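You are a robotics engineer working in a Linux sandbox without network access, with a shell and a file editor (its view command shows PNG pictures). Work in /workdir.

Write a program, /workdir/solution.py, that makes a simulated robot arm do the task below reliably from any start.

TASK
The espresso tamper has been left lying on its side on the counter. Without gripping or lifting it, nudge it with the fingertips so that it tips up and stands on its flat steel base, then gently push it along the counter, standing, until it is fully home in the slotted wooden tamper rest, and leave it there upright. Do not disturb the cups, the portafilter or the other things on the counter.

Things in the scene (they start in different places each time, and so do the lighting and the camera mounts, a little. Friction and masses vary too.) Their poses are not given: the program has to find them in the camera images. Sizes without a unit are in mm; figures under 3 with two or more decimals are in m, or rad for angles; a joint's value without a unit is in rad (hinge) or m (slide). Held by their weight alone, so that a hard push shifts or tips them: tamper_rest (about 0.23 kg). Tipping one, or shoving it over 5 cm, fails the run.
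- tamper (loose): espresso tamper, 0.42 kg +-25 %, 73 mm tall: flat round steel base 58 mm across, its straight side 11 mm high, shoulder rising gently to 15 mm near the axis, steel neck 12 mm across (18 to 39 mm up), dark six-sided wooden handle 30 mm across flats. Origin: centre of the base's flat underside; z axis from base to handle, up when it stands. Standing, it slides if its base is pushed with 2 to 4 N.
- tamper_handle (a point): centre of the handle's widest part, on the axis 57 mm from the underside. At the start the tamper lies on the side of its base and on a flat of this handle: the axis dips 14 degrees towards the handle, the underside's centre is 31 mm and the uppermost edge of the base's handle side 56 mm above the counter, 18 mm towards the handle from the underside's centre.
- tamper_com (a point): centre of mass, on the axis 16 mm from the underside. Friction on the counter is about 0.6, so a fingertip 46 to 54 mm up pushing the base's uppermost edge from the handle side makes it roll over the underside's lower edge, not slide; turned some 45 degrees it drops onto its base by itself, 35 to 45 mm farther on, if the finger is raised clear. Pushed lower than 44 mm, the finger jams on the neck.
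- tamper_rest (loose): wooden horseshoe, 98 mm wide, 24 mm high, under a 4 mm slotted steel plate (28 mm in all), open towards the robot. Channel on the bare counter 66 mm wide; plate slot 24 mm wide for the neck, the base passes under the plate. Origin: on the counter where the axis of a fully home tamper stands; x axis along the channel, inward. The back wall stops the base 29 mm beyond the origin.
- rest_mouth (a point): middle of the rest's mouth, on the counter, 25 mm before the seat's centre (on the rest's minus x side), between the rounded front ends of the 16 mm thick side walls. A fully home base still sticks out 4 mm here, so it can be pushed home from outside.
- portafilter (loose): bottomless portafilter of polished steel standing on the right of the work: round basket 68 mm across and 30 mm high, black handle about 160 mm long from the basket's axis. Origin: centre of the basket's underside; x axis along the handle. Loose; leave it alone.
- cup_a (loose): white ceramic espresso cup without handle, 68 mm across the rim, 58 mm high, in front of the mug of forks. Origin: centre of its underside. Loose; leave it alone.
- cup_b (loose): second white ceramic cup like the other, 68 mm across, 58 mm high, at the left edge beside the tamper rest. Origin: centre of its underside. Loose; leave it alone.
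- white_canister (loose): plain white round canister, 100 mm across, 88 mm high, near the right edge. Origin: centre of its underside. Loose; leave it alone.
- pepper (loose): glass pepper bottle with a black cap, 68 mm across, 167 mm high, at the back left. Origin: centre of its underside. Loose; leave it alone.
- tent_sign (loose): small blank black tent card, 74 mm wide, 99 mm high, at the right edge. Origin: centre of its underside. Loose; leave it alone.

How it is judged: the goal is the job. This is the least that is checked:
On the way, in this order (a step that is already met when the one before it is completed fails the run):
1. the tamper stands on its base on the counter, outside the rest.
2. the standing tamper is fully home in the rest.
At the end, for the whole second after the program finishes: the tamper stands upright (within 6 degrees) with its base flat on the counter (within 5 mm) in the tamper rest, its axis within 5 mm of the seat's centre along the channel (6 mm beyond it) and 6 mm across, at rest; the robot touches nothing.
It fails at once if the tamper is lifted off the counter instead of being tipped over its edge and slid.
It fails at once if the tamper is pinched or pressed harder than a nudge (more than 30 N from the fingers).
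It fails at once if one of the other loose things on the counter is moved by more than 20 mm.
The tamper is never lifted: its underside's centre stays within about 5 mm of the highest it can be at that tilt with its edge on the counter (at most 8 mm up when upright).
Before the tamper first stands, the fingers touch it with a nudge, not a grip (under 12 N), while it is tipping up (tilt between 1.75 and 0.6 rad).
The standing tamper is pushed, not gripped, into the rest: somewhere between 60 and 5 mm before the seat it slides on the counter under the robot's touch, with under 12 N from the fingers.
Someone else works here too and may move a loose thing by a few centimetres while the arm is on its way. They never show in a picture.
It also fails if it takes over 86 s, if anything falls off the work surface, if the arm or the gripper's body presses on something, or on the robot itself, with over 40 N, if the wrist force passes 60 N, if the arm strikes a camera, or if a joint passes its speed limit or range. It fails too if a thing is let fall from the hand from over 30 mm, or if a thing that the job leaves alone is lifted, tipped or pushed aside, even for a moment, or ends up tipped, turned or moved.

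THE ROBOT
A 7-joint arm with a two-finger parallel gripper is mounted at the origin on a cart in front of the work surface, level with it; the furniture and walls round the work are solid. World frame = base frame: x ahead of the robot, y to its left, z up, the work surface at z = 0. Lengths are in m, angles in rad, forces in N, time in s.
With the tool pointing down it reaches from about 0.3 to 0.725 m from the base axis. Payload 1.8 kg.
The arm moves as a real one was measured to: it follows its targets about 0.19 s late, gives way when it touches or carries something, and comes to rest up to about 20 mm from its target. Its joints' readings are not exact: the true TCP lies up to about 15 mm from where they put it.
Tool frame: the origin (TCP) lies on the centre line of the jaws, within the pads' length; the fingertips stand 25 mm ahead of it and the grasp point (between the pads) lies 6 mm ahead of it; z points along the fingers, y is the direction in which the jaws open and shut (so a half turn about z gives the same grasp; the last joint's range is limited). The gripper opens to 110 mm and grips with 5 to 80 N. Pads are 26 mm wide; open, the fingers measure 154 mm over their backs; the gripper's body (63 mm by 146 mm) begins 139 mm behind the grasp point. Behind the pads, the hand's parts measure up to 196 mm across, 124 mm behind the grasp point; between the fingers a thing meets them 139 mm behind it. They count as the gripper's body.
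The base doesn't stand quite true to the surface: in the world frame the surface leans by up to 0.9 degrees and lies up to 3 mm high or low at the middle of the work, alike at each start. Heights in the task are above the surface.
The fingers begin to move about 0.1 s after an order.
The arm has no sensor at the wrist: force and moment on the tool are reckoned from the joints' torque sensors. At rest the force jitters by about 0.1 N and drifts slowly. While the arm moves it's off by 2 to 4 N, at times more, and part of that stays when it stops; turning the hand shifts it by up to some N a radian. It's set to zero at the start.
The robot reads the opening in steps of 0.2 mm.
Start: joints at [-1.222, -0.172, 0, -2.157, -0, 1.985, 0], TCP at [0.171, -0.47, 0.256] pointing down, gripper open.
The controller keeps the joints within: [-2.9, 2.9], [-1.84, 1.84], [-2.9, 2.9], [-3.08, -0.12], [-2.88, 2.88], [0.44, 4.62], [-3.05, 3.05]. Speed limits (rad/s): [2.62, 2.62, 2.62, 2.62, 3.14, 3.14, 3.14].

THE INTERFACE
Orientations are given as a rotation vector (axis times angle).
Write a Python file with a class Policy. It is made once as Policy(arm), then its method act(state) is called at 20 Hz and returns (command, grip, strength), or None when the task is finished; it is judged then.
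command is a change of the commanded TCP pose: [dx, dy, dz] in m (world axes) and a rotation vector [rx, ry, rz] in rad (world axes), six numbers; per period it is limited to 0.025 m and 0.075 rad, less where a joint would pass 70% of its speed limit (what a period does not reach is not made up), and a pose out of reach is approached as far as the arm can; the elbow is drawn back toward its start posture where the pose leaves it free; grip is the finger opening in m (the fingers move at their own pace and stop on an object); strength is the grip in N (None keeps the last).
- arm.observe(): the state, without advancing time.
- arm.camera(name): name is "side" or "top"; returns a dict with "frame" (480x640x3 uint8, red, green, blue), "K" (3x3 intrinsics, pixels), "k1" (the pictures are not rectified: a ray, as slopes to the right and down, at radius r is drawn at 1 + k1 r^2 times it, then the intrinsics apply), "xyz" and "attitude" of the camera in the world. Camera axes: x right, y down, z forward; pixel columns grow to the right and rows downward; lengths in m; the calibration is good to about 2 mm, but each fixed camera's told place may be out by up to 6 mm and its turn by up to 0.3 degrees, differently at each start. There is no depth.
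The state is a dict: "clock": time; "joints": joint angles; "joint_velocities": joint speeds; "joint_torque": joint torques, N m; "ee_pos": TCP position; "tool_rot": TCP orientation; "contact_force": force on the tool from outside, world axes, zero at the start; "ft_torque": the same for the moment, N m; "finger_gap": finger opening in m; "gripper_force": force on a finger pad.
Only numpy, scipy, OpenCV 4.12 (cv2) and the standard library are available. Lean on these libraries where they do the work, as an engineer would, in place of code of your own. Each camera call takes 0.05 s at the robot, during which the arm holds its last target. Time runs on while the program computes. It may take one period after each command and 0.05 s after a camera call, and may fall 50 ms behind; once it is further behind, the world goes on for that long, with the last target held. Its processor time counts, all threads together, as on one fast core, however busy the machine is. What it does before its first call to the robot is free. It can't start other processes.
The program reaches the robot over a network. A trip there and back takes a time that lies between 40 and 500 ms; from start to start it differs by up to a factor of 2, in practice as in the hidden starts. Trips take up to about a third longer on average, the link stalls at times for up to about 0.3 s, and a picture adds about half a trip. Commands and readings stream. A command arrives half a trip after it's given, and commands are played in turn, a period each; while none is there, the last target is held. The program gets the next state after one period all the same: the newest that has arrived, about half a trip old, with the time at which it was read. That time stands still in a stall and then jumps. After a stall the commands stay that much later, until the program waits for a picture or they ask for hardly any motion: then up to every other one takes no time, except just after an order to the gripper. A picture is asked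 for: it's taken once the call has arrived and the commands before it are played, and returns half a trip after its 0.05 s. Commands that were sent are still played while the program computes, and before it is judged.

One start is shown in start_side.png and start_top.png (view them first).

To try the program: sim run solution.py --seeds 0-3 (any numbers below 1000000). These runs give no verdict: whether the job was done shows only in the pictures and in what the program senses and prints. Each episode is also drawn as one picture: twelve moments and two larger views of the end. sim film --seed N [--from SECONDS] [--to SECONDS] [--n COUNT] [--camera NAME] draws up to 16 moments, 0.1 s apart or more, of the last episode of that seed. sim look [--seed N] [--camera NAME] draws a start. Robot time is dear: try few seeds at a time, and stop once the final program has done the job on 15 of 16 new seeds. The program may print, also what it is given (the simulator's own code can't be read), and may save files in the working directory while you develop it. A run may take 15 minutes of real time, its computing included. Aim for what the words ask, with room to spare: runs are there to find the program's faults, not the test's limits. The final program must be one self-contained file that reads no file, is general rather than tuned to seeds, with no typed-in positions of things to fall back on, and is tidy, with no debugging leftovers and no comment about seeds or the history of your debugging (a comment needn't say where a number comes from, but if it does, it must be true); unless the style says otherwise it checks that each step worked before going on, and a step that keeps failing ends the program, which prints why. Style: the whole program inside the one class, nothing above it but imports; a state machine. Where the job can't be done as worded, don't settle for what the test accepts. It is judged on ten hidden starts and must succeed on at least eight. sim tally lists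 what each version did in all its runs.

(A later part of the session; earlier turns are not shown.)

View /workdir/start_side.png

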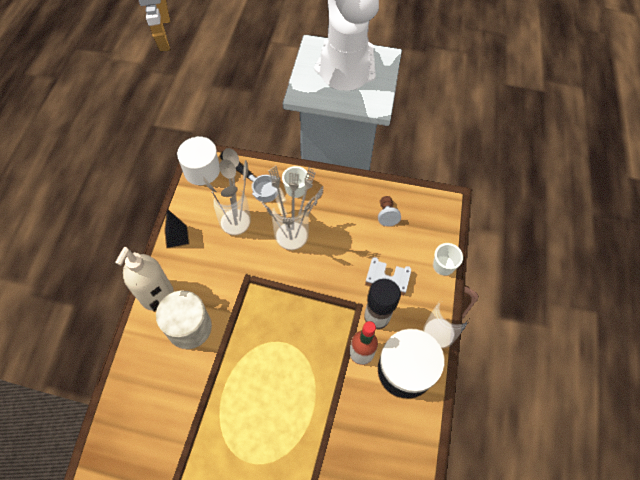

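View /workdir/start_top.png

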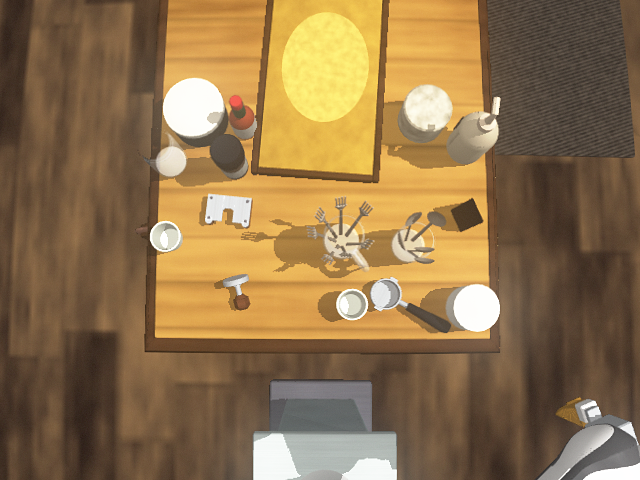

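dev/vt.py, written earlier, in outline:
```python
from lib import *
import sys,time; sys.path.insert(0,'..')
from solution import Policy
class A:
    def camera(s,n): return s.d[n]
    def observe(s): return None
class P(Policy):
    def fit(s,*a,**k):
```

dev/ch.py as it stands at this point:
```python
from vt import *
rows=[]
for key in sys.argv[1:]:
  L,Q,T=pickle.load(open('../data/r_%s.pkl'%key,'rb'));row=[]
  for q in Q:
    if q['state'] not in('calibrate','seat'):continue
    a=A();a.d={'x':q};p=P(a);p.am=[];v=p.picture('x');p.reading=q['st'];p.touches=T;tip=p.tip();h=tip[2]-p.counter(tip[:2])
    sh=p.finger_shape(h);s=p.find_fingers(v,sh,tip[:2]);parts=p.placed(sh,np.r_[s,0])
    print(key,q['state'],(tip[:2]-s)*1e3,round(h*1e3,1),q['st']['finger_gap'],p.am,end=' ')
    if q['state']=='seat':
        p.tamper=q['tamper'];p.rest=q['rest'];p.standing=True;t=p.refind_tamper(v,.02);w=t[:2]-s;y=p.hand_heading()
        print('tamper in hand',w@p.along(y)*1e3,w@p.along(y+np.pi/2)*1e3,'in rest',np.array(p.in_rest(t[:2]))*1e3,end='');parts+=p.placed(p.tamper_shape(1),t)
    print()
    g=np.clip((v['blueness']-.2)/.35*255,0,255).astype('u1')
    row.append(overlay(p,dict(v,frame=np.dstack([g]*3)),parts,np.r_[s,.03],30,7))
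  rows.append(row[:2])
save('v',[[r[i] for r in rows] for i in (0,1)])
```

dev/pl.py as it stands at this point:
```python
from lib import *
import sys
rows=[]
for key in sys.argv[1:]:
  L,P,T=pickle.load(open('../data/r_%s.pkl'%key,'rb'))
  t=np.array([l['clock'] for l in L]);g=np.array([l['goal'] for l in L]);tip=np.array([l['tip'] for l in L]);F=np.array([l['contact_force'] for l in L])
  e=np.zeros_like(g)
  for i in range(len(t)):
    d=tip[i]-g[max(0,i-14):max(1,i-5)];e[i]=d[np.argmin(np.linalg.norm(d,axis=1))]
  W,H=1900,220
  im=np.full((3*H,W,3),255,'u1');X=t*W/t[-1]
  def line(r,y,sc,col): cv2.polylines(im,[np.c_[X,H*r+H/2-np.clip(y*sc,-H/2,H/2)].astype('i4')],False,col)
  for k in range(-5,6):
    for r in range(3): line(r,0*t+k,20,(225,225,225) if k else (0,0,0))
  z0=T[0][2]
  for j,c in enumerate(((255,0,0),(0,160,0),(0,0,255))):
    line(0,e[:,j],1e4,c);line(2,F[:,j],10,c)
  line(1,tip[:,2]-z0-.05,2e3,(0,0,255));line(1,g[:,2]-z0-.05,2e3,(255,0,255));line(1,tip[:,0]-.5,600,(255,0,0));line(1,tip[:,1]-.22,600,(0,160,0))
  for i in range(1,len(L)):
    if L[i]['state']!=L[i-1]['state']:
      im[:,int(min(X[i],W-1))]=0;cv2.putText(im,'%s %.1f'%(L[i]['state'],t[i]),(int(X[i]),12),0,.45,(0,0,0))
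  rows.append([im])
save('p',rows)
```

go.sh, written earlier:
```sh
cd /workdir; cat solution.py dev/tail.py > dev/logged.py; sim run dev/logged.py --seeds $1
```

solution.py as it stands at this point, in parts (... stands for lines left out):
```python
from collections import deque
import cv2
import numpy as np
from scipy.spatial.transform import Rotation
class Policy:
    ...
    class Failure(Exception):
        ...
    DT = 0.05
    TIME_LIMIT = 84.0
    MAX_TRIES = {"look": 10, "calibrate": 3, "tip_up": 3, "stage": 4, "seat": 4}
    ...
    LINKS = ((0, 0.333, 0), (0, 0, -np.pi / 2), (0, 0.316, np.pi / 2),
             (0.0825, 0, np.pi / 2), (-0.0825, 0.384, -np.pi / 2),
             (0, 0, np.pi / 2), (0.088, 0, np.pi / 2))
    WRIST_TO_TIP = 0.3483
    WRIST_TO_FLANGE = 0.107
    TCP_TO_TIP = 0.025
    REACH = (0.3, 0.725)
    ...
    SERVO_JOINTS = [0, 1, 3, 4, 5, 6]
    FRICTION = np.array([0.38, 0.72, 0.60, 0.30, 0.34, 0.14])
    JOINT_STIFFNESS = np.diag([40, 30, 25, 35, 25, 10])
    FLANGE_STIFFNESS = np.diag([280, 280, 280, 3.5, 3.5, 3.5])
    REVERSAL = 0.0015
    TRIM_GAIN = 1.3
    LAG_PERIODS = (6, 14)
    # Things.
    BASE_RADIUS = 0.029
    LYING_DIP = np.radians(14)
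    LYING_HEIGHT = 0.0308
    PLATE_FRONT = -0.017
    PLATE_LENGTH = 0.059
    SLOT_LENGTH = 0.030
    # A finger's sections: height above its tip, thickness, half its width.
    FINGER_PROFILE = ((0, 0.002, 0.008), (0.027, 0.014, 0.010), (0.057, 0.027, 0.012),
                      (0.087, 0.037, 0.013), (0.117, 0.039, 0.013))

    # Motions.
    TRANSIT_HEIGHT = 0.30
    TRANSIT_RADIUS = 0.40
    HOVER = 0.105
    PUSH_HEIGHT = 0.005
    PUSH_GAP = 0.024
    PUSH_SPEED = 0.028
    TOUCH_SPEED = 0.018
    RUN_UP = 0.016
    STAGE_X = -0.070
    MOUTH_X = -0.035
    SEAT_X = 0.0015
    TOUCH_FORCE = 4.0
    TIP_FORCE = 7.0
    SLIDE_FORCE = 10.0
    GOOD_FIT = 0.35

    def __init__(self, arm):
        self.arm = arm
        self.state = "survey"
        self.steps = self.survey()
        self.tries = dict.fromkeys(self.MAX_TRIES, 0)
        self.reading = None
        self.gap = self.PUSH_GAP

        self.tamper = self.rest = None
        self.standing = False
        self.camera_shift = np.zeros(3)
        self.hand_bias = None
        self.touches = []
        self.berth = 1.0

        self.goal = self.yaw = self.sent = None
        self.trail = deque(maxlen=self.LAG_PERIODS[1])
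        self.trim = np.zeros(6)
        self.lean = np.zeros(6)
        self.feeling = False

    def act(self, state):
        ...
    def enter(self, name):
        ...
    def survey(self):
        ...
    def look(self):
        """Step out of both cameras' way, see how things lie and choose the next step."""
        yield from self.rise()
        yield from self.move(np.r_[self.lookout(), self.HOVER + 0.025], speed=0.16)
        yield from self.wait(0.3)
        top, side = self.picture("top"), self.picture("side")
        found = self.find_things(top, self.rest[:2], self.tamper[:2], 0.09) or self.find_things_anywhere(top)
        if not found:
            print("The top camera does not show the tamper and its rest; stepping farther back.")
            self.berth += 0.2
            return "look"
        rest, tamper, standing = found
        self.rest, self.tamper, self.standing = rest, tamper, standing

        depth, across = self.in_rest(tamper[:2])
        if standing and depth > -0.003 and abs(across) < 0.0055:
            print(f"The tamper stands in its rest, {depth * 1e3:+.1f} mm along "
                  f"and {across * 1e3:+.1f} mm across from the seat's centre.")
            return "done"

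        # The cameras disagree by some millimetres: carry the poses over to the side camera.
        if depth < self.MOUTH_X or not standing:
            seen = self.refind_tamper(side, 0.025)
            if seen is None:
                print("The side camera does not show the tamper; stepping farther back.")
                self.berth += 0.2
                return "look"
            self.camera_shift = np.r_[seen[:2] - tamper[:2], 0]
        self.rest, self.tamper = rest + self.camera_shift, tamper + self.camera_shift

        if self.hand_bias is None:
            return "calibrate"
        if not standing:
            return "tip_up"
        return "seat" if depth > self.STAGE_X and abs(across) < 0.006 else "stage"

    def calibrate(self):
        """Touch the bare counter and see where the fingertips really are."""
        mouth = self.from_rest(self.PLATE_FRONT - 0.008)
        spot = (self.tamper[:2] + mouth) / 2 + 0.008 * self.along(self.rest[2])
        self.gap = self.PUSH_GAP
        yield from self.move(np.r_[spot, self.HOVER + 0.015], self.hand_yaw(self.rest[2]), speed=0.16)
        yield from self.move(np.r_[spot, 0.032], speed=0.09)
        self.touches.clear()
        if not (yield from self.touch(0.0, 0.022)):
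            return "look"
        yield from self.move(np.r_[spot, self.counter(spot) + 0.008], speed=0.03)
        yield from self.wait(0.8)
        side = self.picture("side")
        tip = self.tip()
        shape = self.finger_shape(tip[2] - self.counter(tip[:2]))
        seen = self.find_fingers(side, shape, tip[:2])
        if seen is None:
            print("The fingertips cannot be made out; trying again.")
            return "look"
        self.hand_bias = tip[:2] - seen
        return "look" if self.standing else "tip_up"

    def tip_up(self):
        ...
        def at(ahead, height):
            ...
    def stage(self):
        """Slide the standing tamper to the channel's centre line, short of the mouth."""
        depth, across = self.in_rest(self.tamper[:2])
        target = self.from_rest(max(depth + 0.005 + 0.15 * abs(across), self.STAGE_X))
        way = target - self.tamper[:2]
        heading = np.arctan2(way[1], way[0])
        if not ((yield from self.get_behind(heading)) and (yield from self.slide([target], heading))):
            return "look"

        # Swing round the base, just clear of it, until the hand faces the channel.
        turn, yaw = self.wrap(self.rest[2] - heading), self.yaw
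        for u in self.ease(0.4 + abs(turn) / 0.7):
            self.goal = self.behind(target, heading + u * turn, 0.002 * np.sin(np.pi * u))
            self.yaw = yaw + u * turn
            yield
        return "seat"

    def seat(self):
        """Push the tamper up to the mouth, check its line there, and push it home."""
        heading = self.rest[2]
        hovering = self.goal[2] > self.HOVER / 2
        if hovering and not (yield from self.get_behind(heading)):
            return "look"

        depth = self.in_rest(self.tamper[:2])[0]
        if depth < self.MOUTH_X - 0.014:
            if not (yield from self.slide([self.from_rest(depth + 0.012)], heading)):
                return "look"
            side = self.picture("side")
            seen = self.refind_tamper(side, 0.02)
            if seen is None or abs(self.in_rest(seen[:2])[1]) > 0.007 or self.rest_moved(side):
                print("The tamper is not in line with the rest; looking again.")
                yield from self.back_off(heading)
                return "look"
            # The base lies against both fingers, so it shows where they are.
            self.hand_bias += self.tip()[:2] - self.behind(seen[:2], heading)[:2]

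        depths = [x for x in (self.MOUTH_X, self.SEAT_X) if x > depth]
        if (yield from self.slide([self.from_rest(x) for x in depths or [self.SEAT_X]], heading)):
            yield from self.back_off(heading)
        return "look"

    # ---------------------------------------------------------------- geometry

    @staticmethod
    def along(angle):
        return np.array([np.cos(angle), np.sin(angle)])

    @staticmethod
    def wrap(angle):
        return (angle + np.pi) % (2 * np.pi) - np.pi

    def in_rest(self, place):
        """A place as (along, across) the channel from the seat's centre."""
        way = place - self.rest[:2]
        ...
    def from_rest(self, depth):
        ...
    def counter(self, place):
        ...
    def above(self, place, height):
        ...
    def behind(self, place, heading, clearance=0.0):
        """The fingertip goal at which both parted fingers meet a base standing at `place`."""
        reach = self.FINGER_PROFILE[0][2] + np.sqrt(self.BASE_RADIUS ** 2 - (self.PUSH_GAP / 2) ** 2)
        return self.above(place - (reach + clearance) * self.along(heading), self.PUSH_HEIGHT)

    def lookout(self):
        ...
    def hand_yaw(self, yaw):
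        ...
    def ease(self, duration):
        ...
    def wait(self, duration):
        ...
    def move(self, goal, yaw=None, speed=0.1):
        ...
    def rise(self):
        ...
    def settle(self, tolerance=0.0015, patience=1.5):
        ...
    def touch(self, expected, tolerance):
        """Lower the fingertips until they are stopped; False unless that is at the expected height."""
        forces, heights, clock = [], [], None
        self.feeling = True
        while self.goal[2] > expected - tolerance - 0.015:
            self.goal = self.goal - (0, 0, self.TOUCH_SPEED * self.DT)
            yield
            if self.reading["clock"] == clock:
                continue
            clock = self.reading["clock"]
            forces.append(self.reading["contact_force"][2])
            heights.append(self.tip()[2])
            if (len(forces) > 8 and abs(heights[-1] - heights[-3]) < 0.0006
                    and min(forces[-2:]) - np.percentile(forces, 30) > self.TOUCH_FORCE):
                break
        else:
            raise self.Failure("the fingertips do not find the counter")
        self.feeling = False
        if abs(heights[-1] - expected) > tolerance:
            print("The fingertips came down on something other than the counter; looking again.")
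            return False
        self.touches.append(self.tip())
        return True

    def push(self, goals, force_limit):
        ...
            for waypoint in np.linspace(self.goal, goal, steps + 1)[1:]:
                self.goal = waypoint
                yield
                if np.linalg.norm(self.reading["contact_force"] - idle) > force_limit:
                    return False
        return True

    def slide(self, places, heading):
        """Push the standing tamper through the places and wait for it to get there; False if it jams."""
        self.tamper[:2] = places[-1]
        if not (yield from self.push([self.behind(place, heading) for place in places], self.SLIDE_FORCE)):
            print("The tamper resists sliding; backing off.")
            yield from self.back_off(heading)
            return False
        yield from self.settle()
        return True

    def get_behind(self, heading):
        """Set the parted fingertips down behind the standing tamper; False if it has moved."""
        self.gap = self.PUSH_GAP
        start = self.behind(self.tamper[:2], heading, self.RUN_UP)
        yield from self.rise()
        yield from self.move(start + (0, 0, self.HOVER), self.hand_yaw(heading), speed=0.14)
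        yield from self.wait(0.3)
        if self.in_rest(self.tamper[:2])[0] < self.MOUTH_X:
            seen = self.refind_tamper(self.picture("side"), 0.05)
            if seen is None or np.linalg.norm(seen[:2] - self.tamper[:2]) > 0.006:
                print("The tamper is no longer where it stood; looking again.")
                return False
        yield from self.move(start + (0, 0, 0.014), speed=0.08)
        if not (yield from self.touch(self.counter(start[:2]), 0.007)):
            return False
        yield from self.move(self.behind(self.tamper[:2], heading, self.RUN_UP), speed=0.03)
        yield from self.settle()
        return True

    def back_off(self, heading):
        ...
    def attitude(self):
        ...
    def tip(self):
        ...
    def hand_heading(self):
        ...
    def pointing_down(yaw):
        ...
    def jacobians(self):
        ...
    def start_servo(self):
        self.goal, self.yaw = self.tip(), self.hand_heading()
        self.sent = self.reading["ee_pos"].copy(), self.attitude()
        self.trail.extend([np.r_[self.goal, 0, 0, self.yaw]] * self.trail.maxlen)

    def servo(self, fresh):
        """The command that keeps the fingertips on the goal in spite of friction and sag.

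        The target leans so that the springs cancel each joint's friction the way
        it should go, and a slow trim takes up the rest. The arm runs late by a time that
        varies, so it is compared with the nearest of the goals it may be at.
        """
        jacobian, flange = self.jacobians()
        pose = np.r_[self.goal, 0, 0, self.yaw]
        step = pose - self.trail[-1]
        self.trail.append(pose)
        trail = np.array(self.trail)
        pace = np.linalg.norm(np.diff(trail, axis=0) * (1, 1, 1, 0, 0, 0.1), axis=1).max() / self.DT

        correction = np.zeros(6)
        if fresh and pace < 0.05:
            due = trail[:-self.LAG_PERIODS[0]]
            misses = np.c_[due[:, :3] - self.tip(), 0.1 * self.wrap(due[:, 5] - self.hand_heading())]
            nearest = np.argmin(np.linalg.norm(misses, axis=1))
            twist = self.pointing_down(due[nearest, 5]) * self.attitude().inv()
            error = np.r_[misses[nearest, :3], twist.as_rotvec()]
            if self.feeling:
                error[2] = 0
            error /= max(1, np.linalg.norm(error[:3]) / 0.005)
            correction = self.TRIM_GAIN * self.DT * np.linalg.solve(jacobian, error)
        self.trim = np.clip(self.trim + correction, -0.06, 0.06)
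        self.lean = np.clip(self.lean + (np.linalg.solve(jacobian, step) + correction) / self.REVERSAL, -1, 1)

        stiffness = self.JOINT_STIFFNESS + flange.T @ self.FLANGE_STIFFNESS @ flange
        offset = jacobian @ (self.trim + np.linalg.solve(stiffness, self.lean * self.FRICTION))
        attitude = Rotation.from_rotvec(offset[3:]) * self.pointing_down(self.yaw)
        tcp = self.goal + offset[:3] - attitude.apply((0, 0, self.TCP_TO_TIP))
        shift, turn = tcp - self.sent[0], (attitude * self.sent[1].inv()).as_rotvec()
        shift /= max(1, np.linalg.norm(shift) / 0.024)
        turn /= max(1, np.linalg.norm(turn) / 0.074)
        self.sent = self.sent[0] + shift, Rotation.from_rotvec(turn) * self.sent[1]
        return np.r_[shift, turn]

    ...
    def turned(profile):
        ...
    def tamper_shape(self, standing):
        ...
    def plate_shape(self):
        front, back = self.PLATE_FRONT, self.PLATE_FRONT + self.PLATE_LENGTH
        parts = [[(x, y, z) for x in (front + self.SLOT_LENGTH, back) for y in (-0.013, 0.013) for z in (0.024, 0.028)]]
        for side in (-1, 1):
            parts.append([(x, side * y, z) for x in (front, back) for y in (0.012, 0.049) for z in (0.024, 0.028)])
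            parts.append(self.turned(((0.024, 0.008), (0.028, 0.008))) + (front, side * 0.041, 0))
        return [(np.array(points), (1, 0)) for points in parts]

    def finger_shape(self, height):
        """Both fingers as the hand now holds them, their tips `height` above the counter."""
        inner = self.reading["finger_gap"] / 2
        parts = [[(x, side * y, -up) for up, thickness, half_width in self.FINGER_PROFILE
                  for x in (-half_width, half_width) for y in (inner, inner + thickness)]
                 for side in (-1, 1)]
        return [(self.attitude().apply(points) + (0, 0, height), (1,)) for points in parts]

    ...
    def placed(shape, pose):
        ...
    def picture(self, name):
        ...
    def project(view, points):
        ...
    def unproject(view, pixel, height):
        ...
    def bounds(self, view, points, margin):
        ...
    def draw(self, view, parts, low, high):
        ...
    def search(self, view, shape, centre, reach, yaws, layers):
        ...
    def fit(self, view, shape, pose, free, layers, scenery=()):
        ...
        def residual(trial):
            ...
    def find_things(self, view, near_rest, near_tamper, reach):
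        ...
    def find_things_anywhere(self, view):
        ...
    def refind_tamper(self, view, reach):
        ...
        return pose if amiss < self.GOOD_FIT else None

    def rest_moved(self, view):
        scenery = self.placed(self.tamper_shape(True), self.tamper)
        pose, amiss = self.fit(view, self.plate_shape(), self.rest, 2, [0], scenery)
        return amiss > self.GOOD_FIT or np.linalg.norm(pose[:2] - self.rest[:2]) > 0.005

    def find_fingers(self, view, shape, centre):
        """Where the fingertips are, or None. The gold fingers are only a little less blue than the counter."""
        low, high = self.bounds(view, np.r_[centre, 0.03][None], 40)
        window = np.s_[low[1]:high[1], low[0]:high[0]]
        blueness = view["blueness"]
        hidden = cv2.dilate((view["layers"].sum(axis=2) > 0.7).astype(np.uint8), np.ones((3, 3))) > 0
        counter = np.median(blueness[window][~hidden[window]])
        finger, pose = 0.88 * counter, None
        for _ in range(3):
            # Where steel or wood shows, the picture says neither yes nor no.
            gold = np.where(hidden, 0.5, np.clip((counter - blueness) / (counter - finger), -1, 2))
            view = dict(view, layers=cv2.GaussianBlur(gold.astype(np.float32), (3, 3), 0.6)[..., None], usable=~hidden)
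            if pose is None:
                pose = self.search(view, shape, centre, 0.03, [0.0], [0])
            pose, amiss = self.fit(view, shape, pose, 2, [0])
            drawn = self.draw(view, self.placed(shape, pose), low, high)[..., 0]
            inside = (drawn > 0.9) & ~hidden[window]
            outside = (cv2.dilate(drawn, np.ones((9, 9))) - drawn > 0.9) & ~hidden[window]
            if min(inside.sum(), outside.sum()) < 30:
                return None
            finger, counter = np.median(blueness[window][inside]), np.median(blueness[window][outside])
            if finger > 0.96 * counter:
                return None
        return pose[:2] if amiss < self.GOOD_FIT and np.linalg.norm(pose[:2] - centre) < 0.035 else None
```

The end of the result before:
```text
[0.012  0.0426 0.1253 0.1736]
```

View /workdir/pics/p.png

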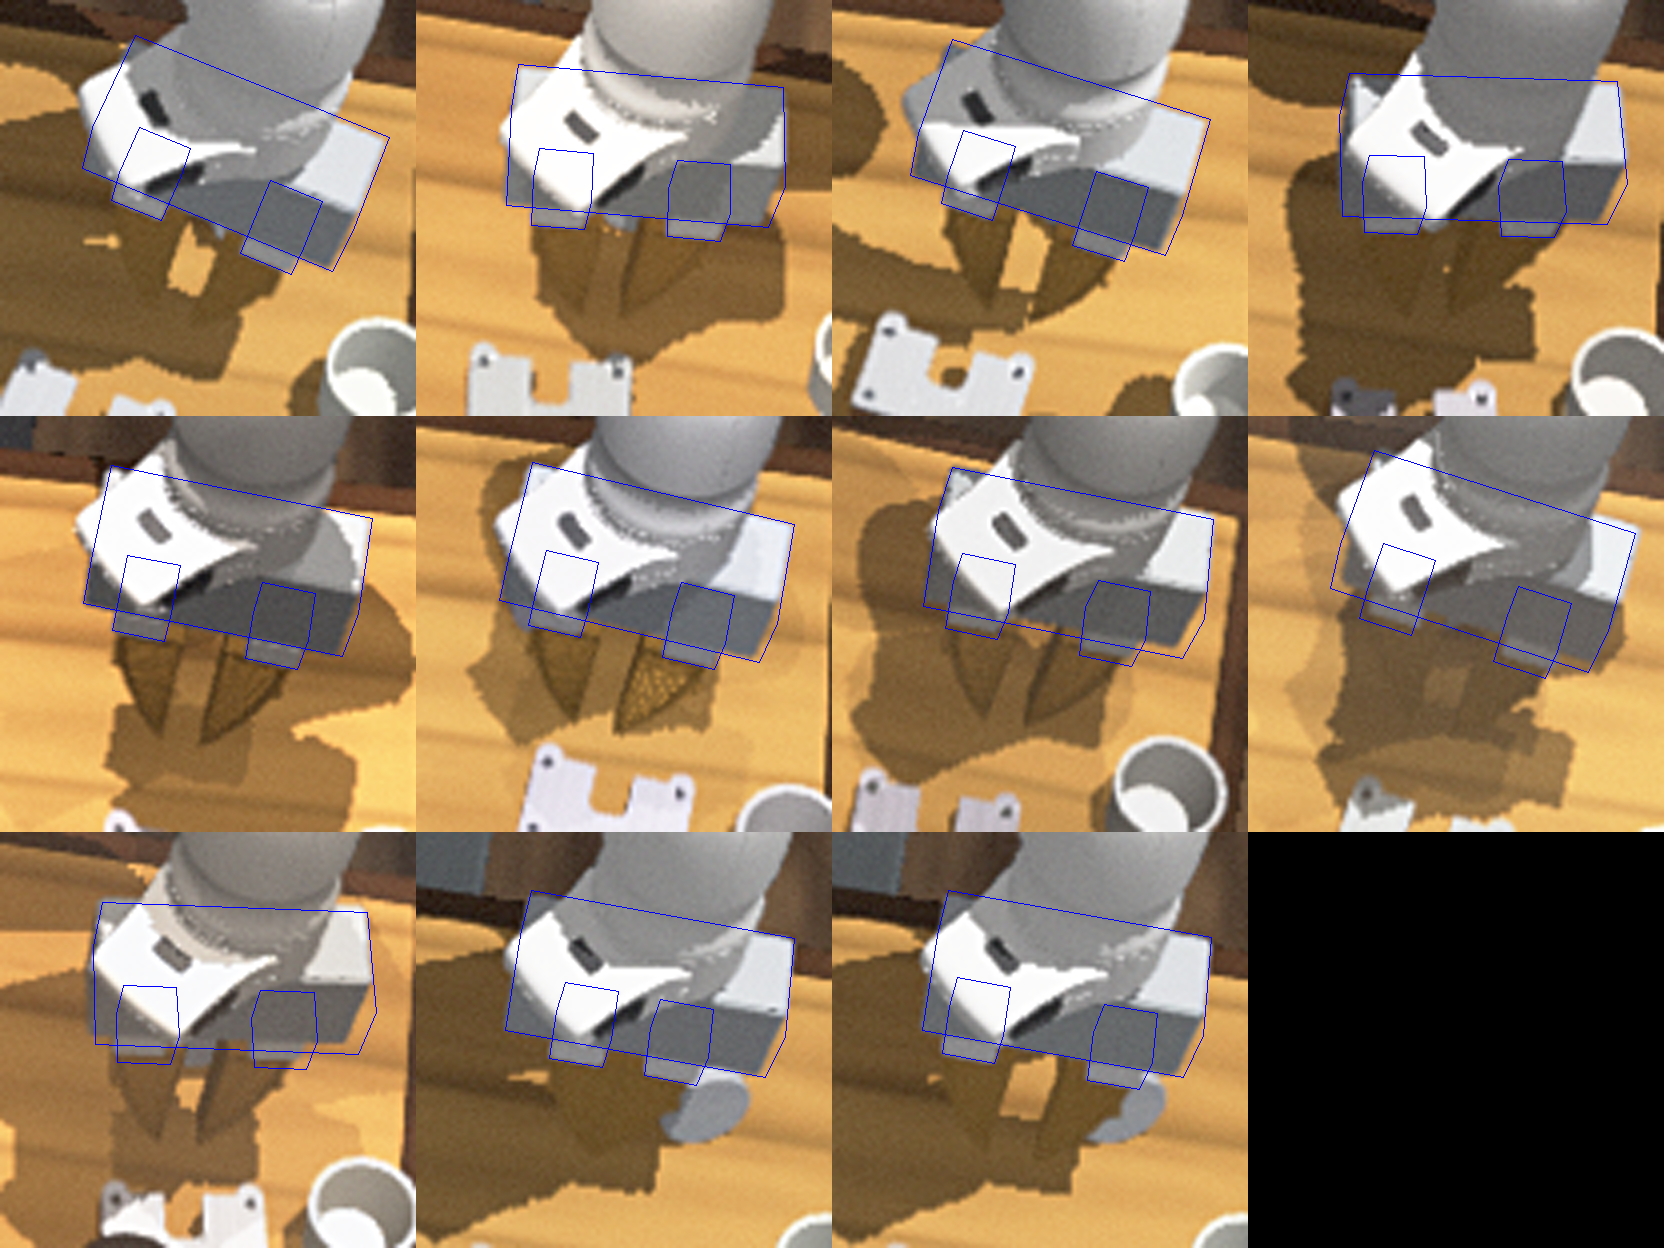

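```bash
cd /workdir; cp solution.py dev/sol_fingers.py; python3 - <<'E'
s=open('solution.py').read()
def rep(a,b):
    global s
    assert s.count(a)==1,a
    s=s.replace(a,b)
def cut(a,b,new):
    global s
    i=s.index(a);j=s.index(b,i) if b else len(s);s=s[:i]+new+s[j:]
cut("    # A finger's sections","\n    # Motions","    TIP_HALF_WIDTH = 0.008\n")
rep("self.FINGER_PROFILE[0][2]","self.TIP_HALF_WIDTH")
cut("    def finger_shape(","    @staticmethod\n    def placed",'''    def hand_shape(self, height):
        """The two grey finger mounts and the body above them, with the fingertips `height` above the counter."""
        inner = self.reading["finger_gap"] / 2
        parts = [[(x, side * (inner + y), -up) for x in (-0.016, 0.016) for y in (0.012, 0.0426) for up in (0.125, 0.158)]
                 for side in (-1, 1)]
        parts.append([(x, y, -up) for x in (-0.0315, 0.0315) for y in (-0.071, 0.071) for up in (0.173, 0.22)])
        return [(self.attitude().apply(points) + (0, 0, height), (1, 0)) for points in parts]

''')
cut("    def find_fingers(",None,'''    def find_hand(self, view):
        """Where the fingertips are, or None. They blend in with the counter, so their mounts are sought."""
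        tip = self.tip()
        shape = self.hand_shape(tip[2] - self.counter(tip[:2]))
        parts = self.placed(shape, np.r_[tip[:2], 0])
        mounts = np.vstack([points for points, _ in parts[:2]])
        frame = np.zeros(2, int), np.array(view["frame"].shape[1::-1])

        def patch(points, margin):
            mask = np.zeros(frame[1][::-1], np.uint8)
            cv2.fillConvexPoly(mask, cv2.convexHull(np.round(self.project(view, points)).astype(np.int32)), 1)
            return cv2.dilate(mask, np.ones((2 * margin + 1, 2 * margin + 1))).astype(np.float32)

        # The tamper's base may show behind the mounts, and is as grey as they are.
        clear = 1 - patch(self.placed(self.tamper_shape(self.standing), self.tamper)[0][0], 2)
        low, high = self.bounds(view, mounts, 4)
        first, last = self.bounds(view, mounts, 20)
        steel = (0.5 + clear * (view["layers"][..., 0] - 0.5))[first[1]:last[1], first[0]:last[0]]
        misfit = cv2.matchTemplate(steel, self.draw(view, parts, low, high)[..., 0], cv2.TM_SQDIFF,
                                   mask=patch(mounts, 4)[low[1]:high[1], low[0]:high[0]])
        middle = mounts.mean(axis=0)
        pixel = self.project(view, middle[None])[0] + first + cv2.minMaxLoc(misfit)[2] - low
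        shift = np.r_[self.unproject(view, pixel, middle[2]) - middle[:2], 0]
        view = dict(view, usable=clear * patch(mounts + shift, 4))
        pose, amiss = self.fit(view, shape, np.r_[tip[:2], 0] + shift, 2, [0])
        return pose[:2] if amiss < self.GOOD_FIT / 4 else None
''')
rep('''        frame = np.zeros(2, int), np.array(view["frame"].shape[1::-1])
''','')
rep("np.zeros(frame[1][::-1], np.uint8)",'np.zeros(view["frame"].shape[:2], np.uint8)')
cut('''        side = self.picture("side")
        tip = self.tip()''','''        if seen is None:
            print("The fingertips''','''        seen = self.find_hand(self.picture("side"))
''')
rep("The fingertips cannot be made out","The hand cannot be made out")
rep("self.hand_bias = tip[:2] - seen","self.hand_bias = self.tip()[:2] - seen")
open('solution.py','w').write(s)
E
cd dev; cat > ch.py <<'E'
from vt import *
for f in sorted(glob.glob('../data/r_*')):
  L,Q,T=pickle.load(open(f,'rb'))
  for q in Q:
    if q['state'] not in('calibrate','seat'):continue
    a=A();a.d={'x':q};p=P(a);p.am=[];v=p.picture('x');p.reading=q['st'];p.touches=T;tip=p.tip();p.tamper=q['tamper'];p.rest=q['rest'];p.standing=q['state']=='seat'
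    s=p.find_hand(v)
    print(f[-9:-4],q['state'],s is not None and (tip[:2]-s)*1e3,p.am,end=' ')
    if q['state']=='seat':
        t=p.refind_tamper(v,.02);print('by contact',(tip[:2]-t[:2]+.0344*p.along(p.rest[2]))*1e3,'in rest',np.array(p.in_rest(t[:2]))*1e3,end='')
    print()
E
python3 ch.py
```

```text
42961 calibrate [5.6996 4.2035] [0.0] 
42961 calibrate [6.5242 3.7211] [0.0] 
42961 calibrate [6.2321 3.5771] [0.0] 
43070 calibrate [ 5.7763 -1.9703] [0.01] 
43070 seat [ 6.1663 -2.1544] [0.0] by contact [ 5.806  -5.1772] in rest [-56.8724   3.6738]
43848 calibrate [-0.3435 -9.019 ] [0.0] 
43848 seat [-0.7194 -8.5011] [0.0] by contact [ -0.7848 -10.9616] in rest [-59.803    5.4006]
44035 calibrate [-5.1016 -6.5335] [0.01] 
44035 seat [-4.9517 -7.3402] [0.01] by contact [-4.8906 -7.5606] in rest [-65.442    0.3119]
45423 calibrate [ 2.4832 -1.6992] [0.0] 
45423 seat [ 3.8666 -1.9171] [0.0] by contact [ 3.5904 -3.0732] in rest [-62.6165   1.2919]
45443 calibrate [ 6.5532 -6.4583] [0.01] 
45443 seat [ 6.4638 -6.3424] [0.0] by contact [ 7.3998 -6.7822] in rest [-65.8616  -4.5477]
45556 calibrate [ 5.1767 -3.5647] [0.0] 
45556 calibrate [ 5.0445 -3.5902] [0.0] 
45556 calibrate [ 4.9449 -4.0246] [0.0] 
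45563 calibrate [ 0.7338 -2.2722] [0.02] 
45563 seat [ 1.0031 -2.5457] [0.01] by contact [ 1.0773 -4.333 ] in rest [-59.1743   1.8946]
45643 calibrate [4.9939 0.7816] [0.01] 
45643 calibrate [5.1805 0.8714] [0.01] 
45643 calibrate [5.1412 0.7788] [0.01]
```

```bash
cd /workdir/dev; cat > tr.py <<'E'
from vt import *
row=[]
for key in sys.argv[1:]:
  L,Q,T=pickle.load(open('../data/r_%s.pkl'%key,'rb'))
  im=np.full((900,620,3),255,'u1');M=[l for l in L if l['state'] in('stage','seat') and l['tip'][2]<.02]
  o=M[-20]['goal'][:2]
  f=lambda p:(int(310-(p[1]-o[1])*4500),int(60-(p[0]-o[0])*4500))
  for l in M:
    cv2.circle(im,f(l['goal']),1,(0,0,0),-1);cv2.circle(im,f(l['tip']),2,(255,0,0) if l['state']=='seat' else (0,0,255),-1)
  row.append(im)
save('v',[row])
E
python3 tr.py 43070 43848 45563; python3 pl.py 43070 43848
```

View /workdir/pics/v.png

View /workdir/pics/p.png

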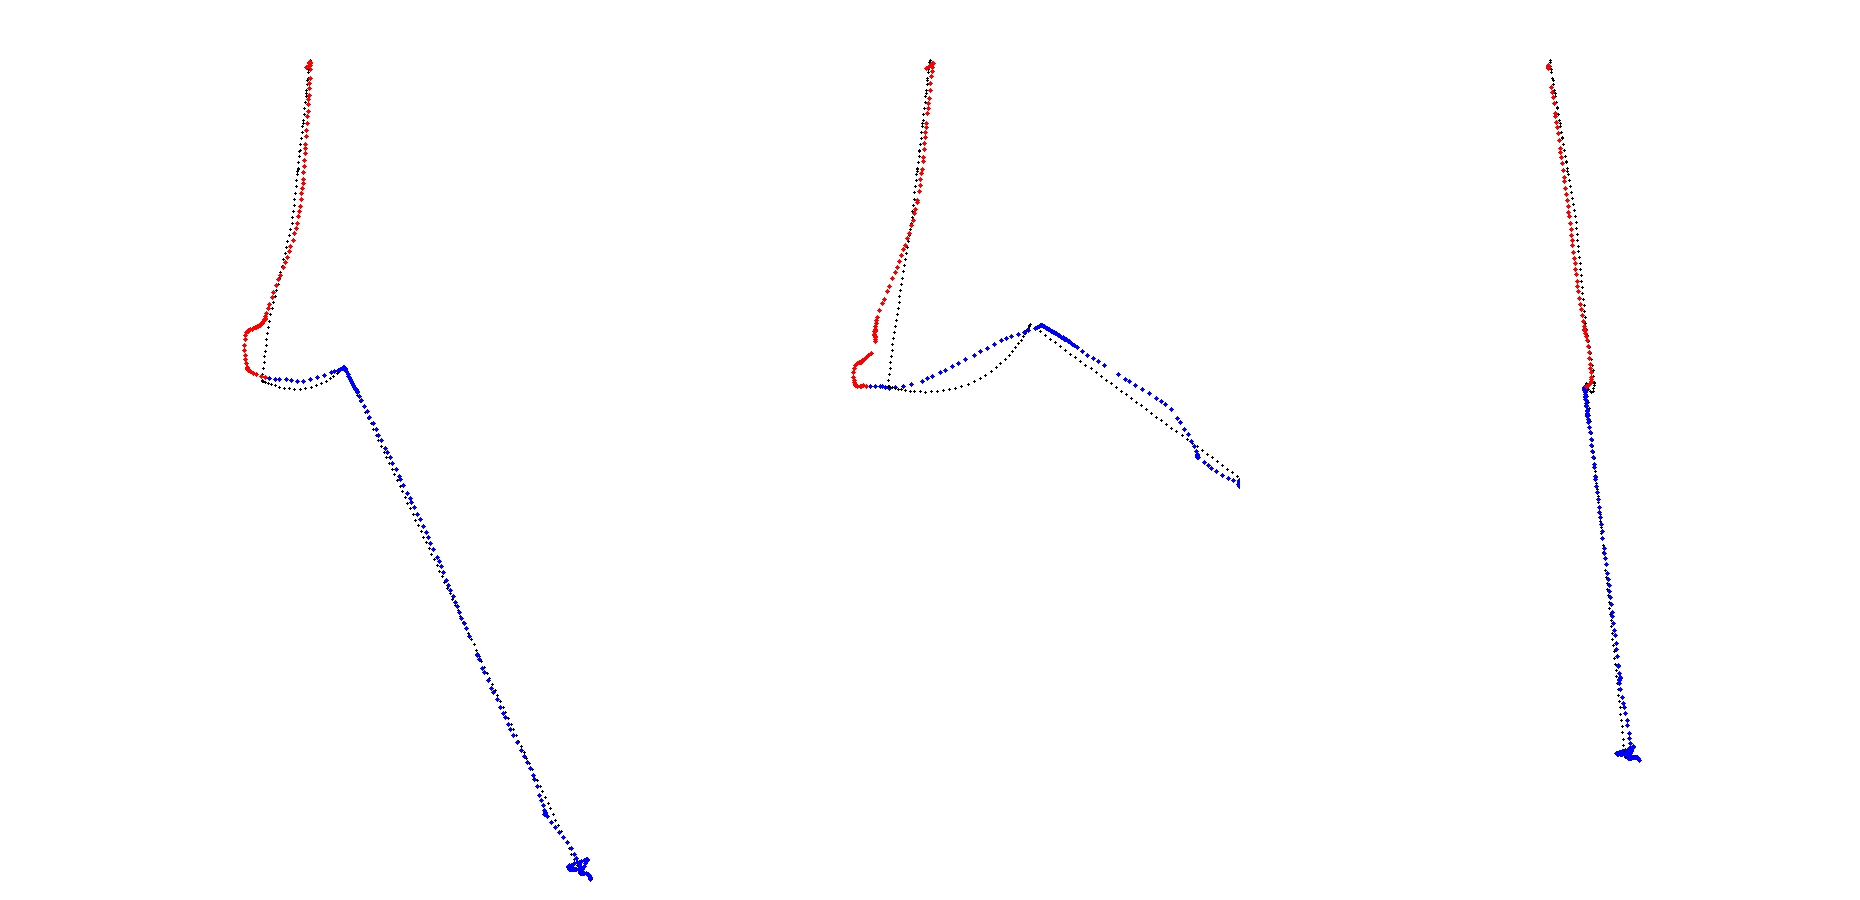

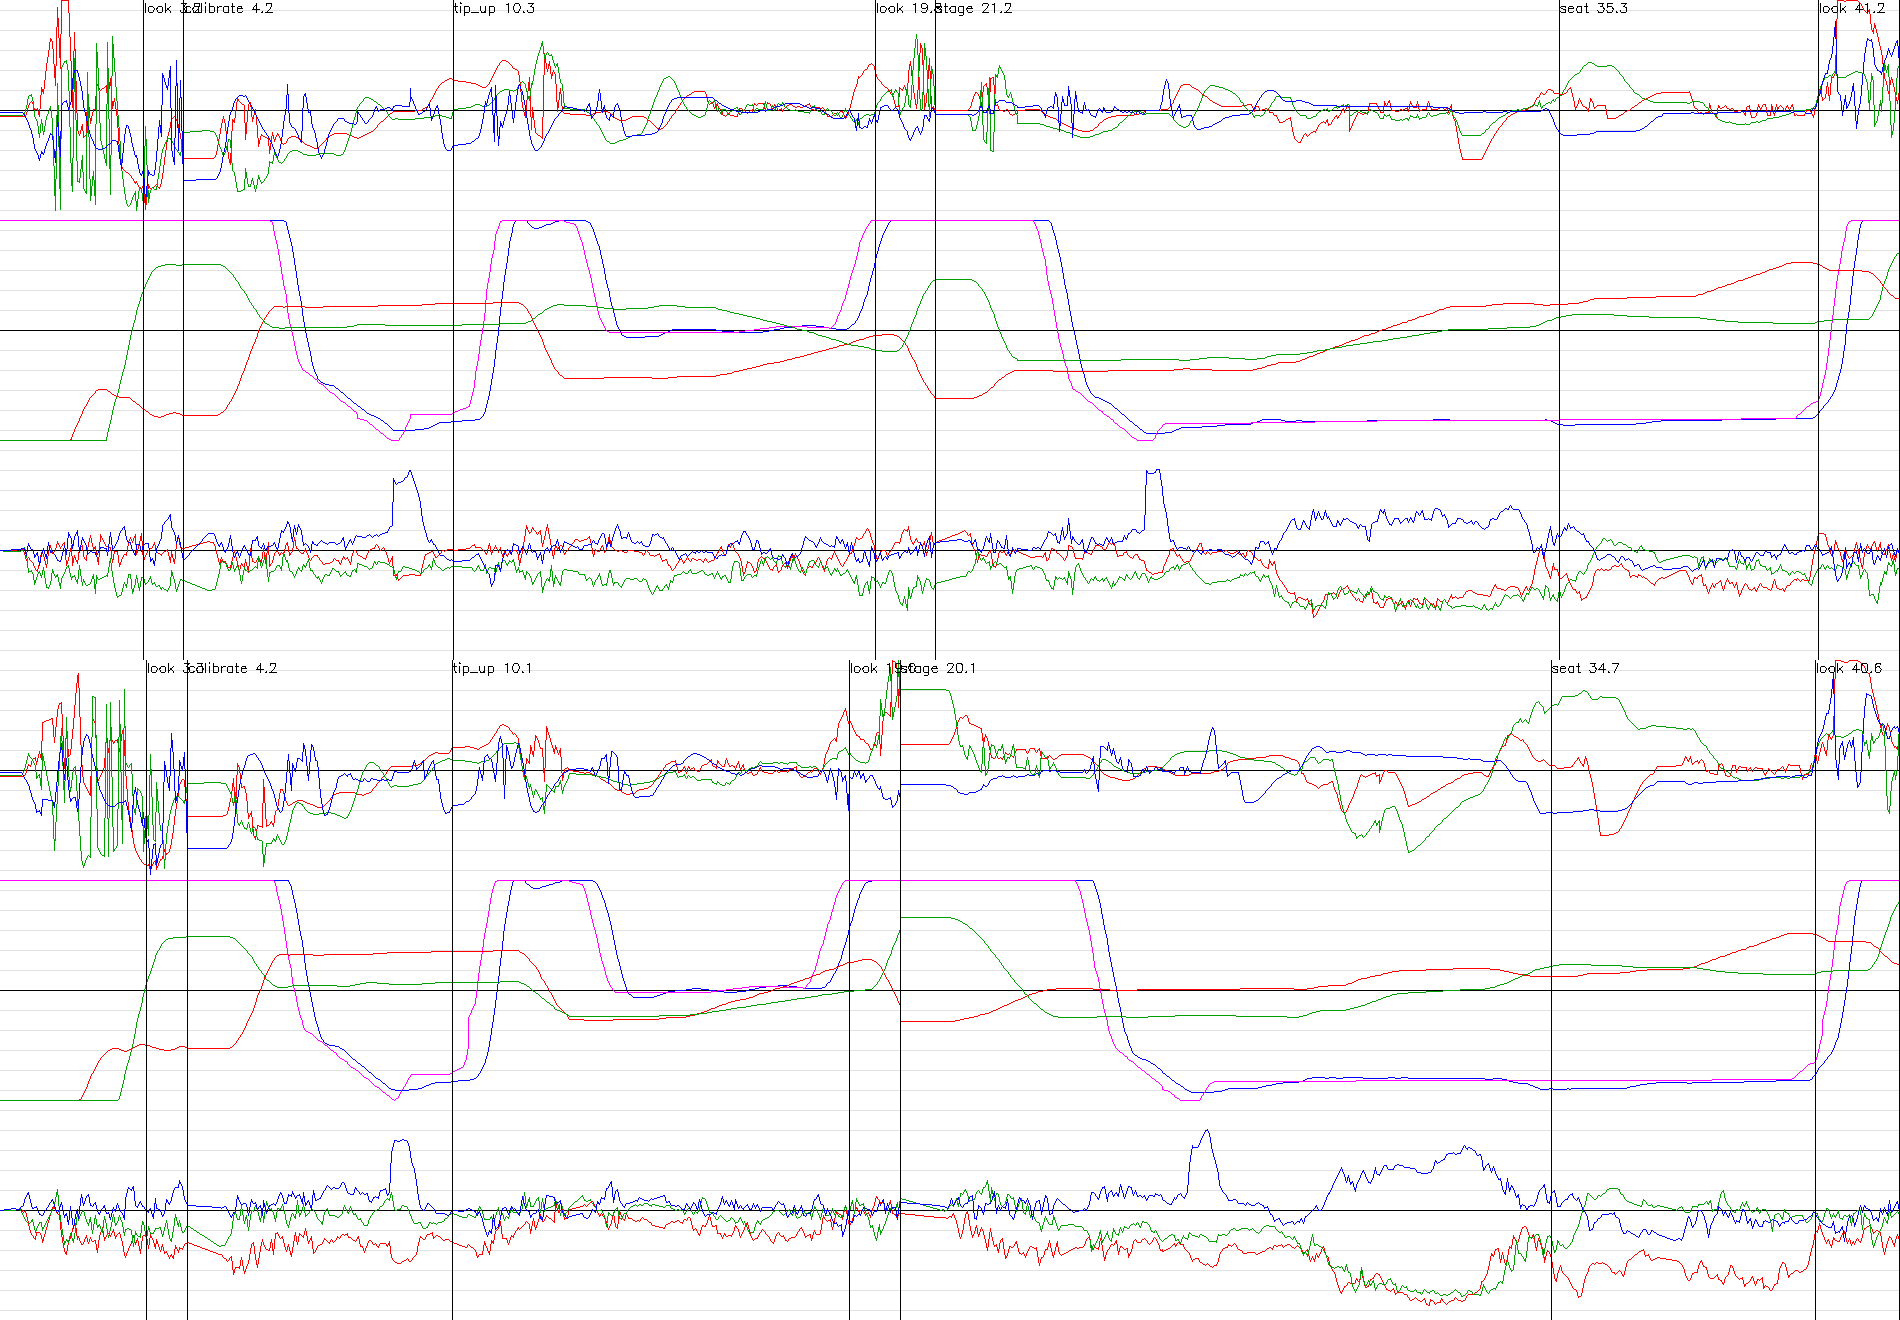

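```bash
cd /workdir; python3 - <<'E'
s=open('solution.py').read()
def rep(a,b):
    global s
    assert s.count(a)==1,a
    s=s.replace(a,b)
def cut(a,b,new):
    global s
    i=s.index(a);j=s.index(b,i) if b else len(s);s=s[:i]+new+s[j:]
cut("    def slide(","    def get_behind",'''    def slide(self, places, heading):
        """Close up to the standing tamper and push it through the places; False if it jams."""
        free = yield from self.push([self.behind(self.tamper[:2], heading)], self.SLIDE_FORCE)
        self.load = self.SLIDE_LOAD * self.along(heading)
        free = free and (yield from self.push([self.behind(place, heading) for place in places], self.SLIDE_FORCE))
        if free:
            yield from self.settle()
        self.load = np.zeros(2)
        self.tamper[:2] = places[-1]
        if not free:
            print("The tamper resists sliding; backing off.")
            yield from self.back_off(heading)
        return free

''')
rep("        self.feeling = False\n\n    def act","        self.load = np.zeros(2)\n        self.eased_load = np.zeros(2)\n        self.feeling = False\n\n    def act")
rep('''        offset = jacobian @ (self.trim + np.linalg.solve(stiffness, self.lean * self.FRICTION))
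''','''        self.eased_load += 0.3 * (self.load - self.eased_load)
        torque = self.lean * self.FRICTION + self.eased_load @ jacobian[:2]
        offset = jacobian @ (self.trim + np.linalg.solve(stiffness, torque))
''')
cut("        The target leans so","        \"\"\"\n        jacobian,",'''        The target leans so that the springs carry the expected load and cancel
        each joint's friction the way it should go; a slow trim takes up the rest.
        The arm runs late by a time that varies, so it is compared with the
        nearest of the goals it may be at.
''')
rep("(1, 1, 1, 0, 0, 0.1)","(1, 1, 1, 0, 0, 0.03)")
rep("    SLIDE_FORCE =","    SLIDE_LOAD = 2.2\n    SLIDE_FORCE =")
rep("PUSH_GAP = 0.024","PUSH_GAP = 0.028")
rep("SEAT_X = 0.0015","SEAT_X = 0.0025")
cut("        # Swing round",'        return "seat"\n\n    def seat','''        # Swing round the base, clear of it, until the hand faces the channel.
        clearance = self.RUN_UP / 2
        yield from self.move(self.behind(target, heading, clearance), speed=0.015)
        turn, yaw = self.wrap(self.rest[2] - heading), self.yaw
        for u in self.ease(0.3 + abs(turn) / 0.55):
            self.goal = self.behind(target, heading + u * turn, clearance)
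            self.yaw = yaw + u * turn
            yield
        yield from self.settle()
''')
cut("            # The base lies against","\n        depths =",'''            self.tamper = seen
''')
open('solution.py','w').write(s)
E
cat >> dev/tail.py <<'E'
    def refind_tamper(s,v,r):
        x=super().refind_tamper(v,r)
        if s.state=='seat' and x is not None: print('check',np.round(np.array(s.in_rest(x[:2]))*1e3,1))
        return x
E
bash dev/go.sh 4,6,7,8 || bash dev/go.sh 6-8
```

```text
seed 4: ran (48.94 s, 0.46 s of it while the program computed)
  peaks (forces smoothed over 0.04 s; joint_speed as a share of its limit): {'wrist_N': 7.81, 'joint_speed': 0.42}
  printed:
    3.3 -> look T [458.7 283.1 316. ] False R [630.  221.8  37.8] in [-168.8   67.8] bias None [0.01, 0.09, 0.61, 0.54, 0.01]
    4.9 -> calibrate T [461.5 278.5 315.3] False R [632.8 217.1  37.2] in [-168.9   67.7] bias None [0.01, 0.08, 0.99, 0.52, 0.01, 0.05]
    10.8 -> tip_up T [461.5 278.5 315.3] False R [632.8 217.1  37.2] in [-168.9   67.7] bias [4.8 1.3] [0.01]
    20.6 -> look T [494.8 289.3 315.3] False R [632.8 217.1  37.2] in [-135.2   77.3] bias [4.8 1.3] [0.04]
    22.4 -> stage T [493.  292.6   0. ] True R [630.9 217.7  37.8] in [-135.   80.] bias [4.8 1.3] [0.01, 0.6, 0.06, 0.06, 0.01, 0.03]
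    37.6 -> seat T [561.  215.1   0. ] True R [630.9 217.7  37.8] in [-70.  -0.] bias [4.8 1.3] [0.03]
    check [-59.4   1. ]
    45.1 -> look T [633.4 217.8   0. ] True R [630.9 217.7  37.8] in [2.5 0. ] bias [4.8 1.3] [0.05, 0.02]
    The tamper stands in its rest, -1.4 mm along and +3.6 mm across from the seat's centre.
    47.4 -> done T [628.9 226.    0. ] True R [630.4 222.4  23.6] in [-1.4  3.6] bias [4.8 1.3] [0.14, 0.21, 0.07, 0.07, 0.02]
    touches [[542.5, 247.1, 3.0], [462.8, 333.5, 3.1]]
    key 45643
seed 6: ran (47.49 s, 0.46 s of it while the program computed)
  peaks (forces smoothed over 0.04 s; joint_speed as a share of its limit): {'wrist_N': 7.91, 'joint_speed': 0.46}
  printed:
    3.3 -> look T [497.4 200.2 416.3] False R [ 624.3  244.8 -113.4] in [-121.   -58.7] bias None [0.01, 0.11, 1.08, 0.57, 0.01]
    4.7 -> calibrate T [502.9 208.4 415.9] False R [ 629.8  252.9 -114.1] in [-121.   -58.7] bias None [0.01, 0.11, 0.75, 0.55, 0.01, 0.05]
    10.3 -> tip_up T [502.9 208.4 415.9] False R [ 629.8  252.9 -114.1] in [-121.   -58.7] bias [-0.3 -8.7] [0.0]
    19.0 -> look T [534.9 222.5 415.9] False R [ 629.8  252.9 -114.1] in [-90.8 -41. ] bias [-0.3 -8.7] [0.05]
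    20.9 -> stage T [532.8 225.5   0. ] True R [ 628.4  253.  -113.1] in [-91.9 -38.1] bias [-0.3 -8.7] [0.01, 0.84, 0.1, 0.1, 0.01, 0.02]
    36.0 -> seat T [558.9 260.9   0. ] True R [ 628.4  253.  -113.1] in [-70.   0.] bias [-0.3 -8.7] [0.02]
    check [-55.7   0.3]
    43.6 -> look T [630.9 252.7   0. ] True R [ 628.4  253.  -113.1] in [2.5 0. ] bias [-0.3 -8.7] [0.03, 0.02]
    The tamper stands in its rest, +0.5 mm along and +2.7 mm across from the seat's centre.
    46.0 -> done T [625.2 247.6   0. ] True R [ 624.4  244.9 -113.3] in [0.5 2.7] bias [-0.3 -8.7] [0.15, 0.23, 0.09, 0.09, 0.02]
    touches [[562.2, 229.6, 3.0], [502.9, 178.5, 2.0]]
    key 43848
seed 7: ran (47.43 s, 0.4 s of it while the program computed)
  peaks (forces smoothed over 0.04 s; joint_speed as a share of its limit): {'wrist_N': 6.93, 'joint_speed': 0.34}
  printed:
    3.2 -> look T [ 473.2  206.3 -720.5] False R [ 639.   221.5 -169. ] in [-160.9  -42.8] bias None [0.02, 0.09, 0.71, 0.52, 0.02]
    4.6 -> calibrate T [ 470.5  207.3 -720.7] False R [ 636.2  222.5 -169.8] in [-160.7  -43. ] bias None [0.02, 0.12, 0.96, 0.54, 0.02, 0.05]
    10.3 -> tip_up T [ 470.5  207.3 -720.7] False R [ 636.2  222.5 -169.8] in [-160.7  -43. ] bias [ 5.1 -3.7] [0.0]
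    19.9 -> look T [ 496.8  184.2 -720.7] False R [ 636.2  222.5 -169.8] in [-130.9  -61.3] bias [ 5.1 -3.7] [0.04]
    21.6 -> stage T [495.4 183.4   0. ] True R [ 635.   222.5 -169.7] in [-131.   -62.1] bias [ 5.1 -3.7] [0.02, 1.03, 0.05, 0.05, 0.02, 0.05]
    36.1 -> seat T [566.  234.3   0. ] True R [ 635.   222.5 -169.7] in [-70.   0.] bias [ 5.1 -3.7] [0.03]
    check [-54.6  -0.2]
    43.6 -> look T [637.5 222.1   0. ] True R [ 635.   222.5 -169.7] in [ 2.5 -0. ] bias [ 5.1 -3.7] [0.03, 0.03]
    The tamper stands in its rest, +0.8 mm along and +2.6 mm across from the seat's centre.
    46.0 -> done T [640.3 224.    0. ] True R [ 639.   221.5 -171.2] in [0.8 2.6] bias [ 5.1 -3.7] [0.15, 0.26, 0.06, 0.06, 0.02]
    touches [[549.2, 214.0, 2.7], [460.2, 151.3, 1.1]]
    key 45556
seed 8: ran (47.75 s, 0.42 s of it while the program computed)
  peaks (forces smoothed over 0.04 s; joint_speed as a share of its limit): {'wrist_N': 8.42, 'joint_speed': 0.36}; upsets: ['tamper was moved 16 mm at 4.2 s']
  printed:
    3.3 -> look T [ 492.5  221.2 -231.5] False R [629.1 247.1 142.5] in [-139.    -6.2] bias None [0.02, 0.23, 0.54, 0.59, 0.02]
    4.8 -> calibrate T [ 499.6  229.8 -226.9] False R [627.2 242.2 142.7] in [-128.     5.8] bias None [0.02, 0.08, 0.57, 0.51, 0.02, 0.02]
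    10.5 -> tip_up T [ 499.6  229.8 -226.9] False R [627.2 242.2 142.7] in [-128.     5.8] bias [5.5 5.2] [0.01]
    20.4 -> look T [ 533.7  221.9 -226.9] False R [627.2 242.2 142.7] in [-95.4  -6.9] bias [5.5 5.2] [0.02]
    22.3 -> stage T [532.6 220.    0. ] True R [625.8 242.3 142.6] in [-95.4  -8.8] bias [5.5 5.2] [0.02, 0.93, 0.05, 0.05, 0.02, 0.03]
    36.1 -> seat T [556.5 232.3   0. ] True R [625.8 242.3 142.6] in [-70.   0.] bias [5.5 5.2] [0.03]
    check [-58.7   2.6]
    43.8 -> look T [628.2 242.6   0. ] True R [625.8 242.3 142.6] in [ 2.5 -0. ] bias [5.5 5.2] [0.03, 0.03]
    The tamper stands in its rest, -0.6 mm along and +3.8 mm across from the seat's centre.
    46.3 -> done T [628.7 251.8   0. ] True R [629.7 248.1 117. ] in [-0.6  3.8] bias [5.5 5.2] [0.17, 0.28, 0.06, 0.06, 0.02]
    touches [[559.1, 234.4, 3.0], [494.1, 203.0, 2.1]]
    key 42961
seed 4 drawn, picture: /workdir/pics/film_22_4.png
seed 6 drawn, picture: /workdir/pics/film_22_6.png
seed 7 drawn, picture: /workdir/pics/film_22_7.png
seed 8 drawn, picture: /workdir/pics/film_22_8.png
4 run
```

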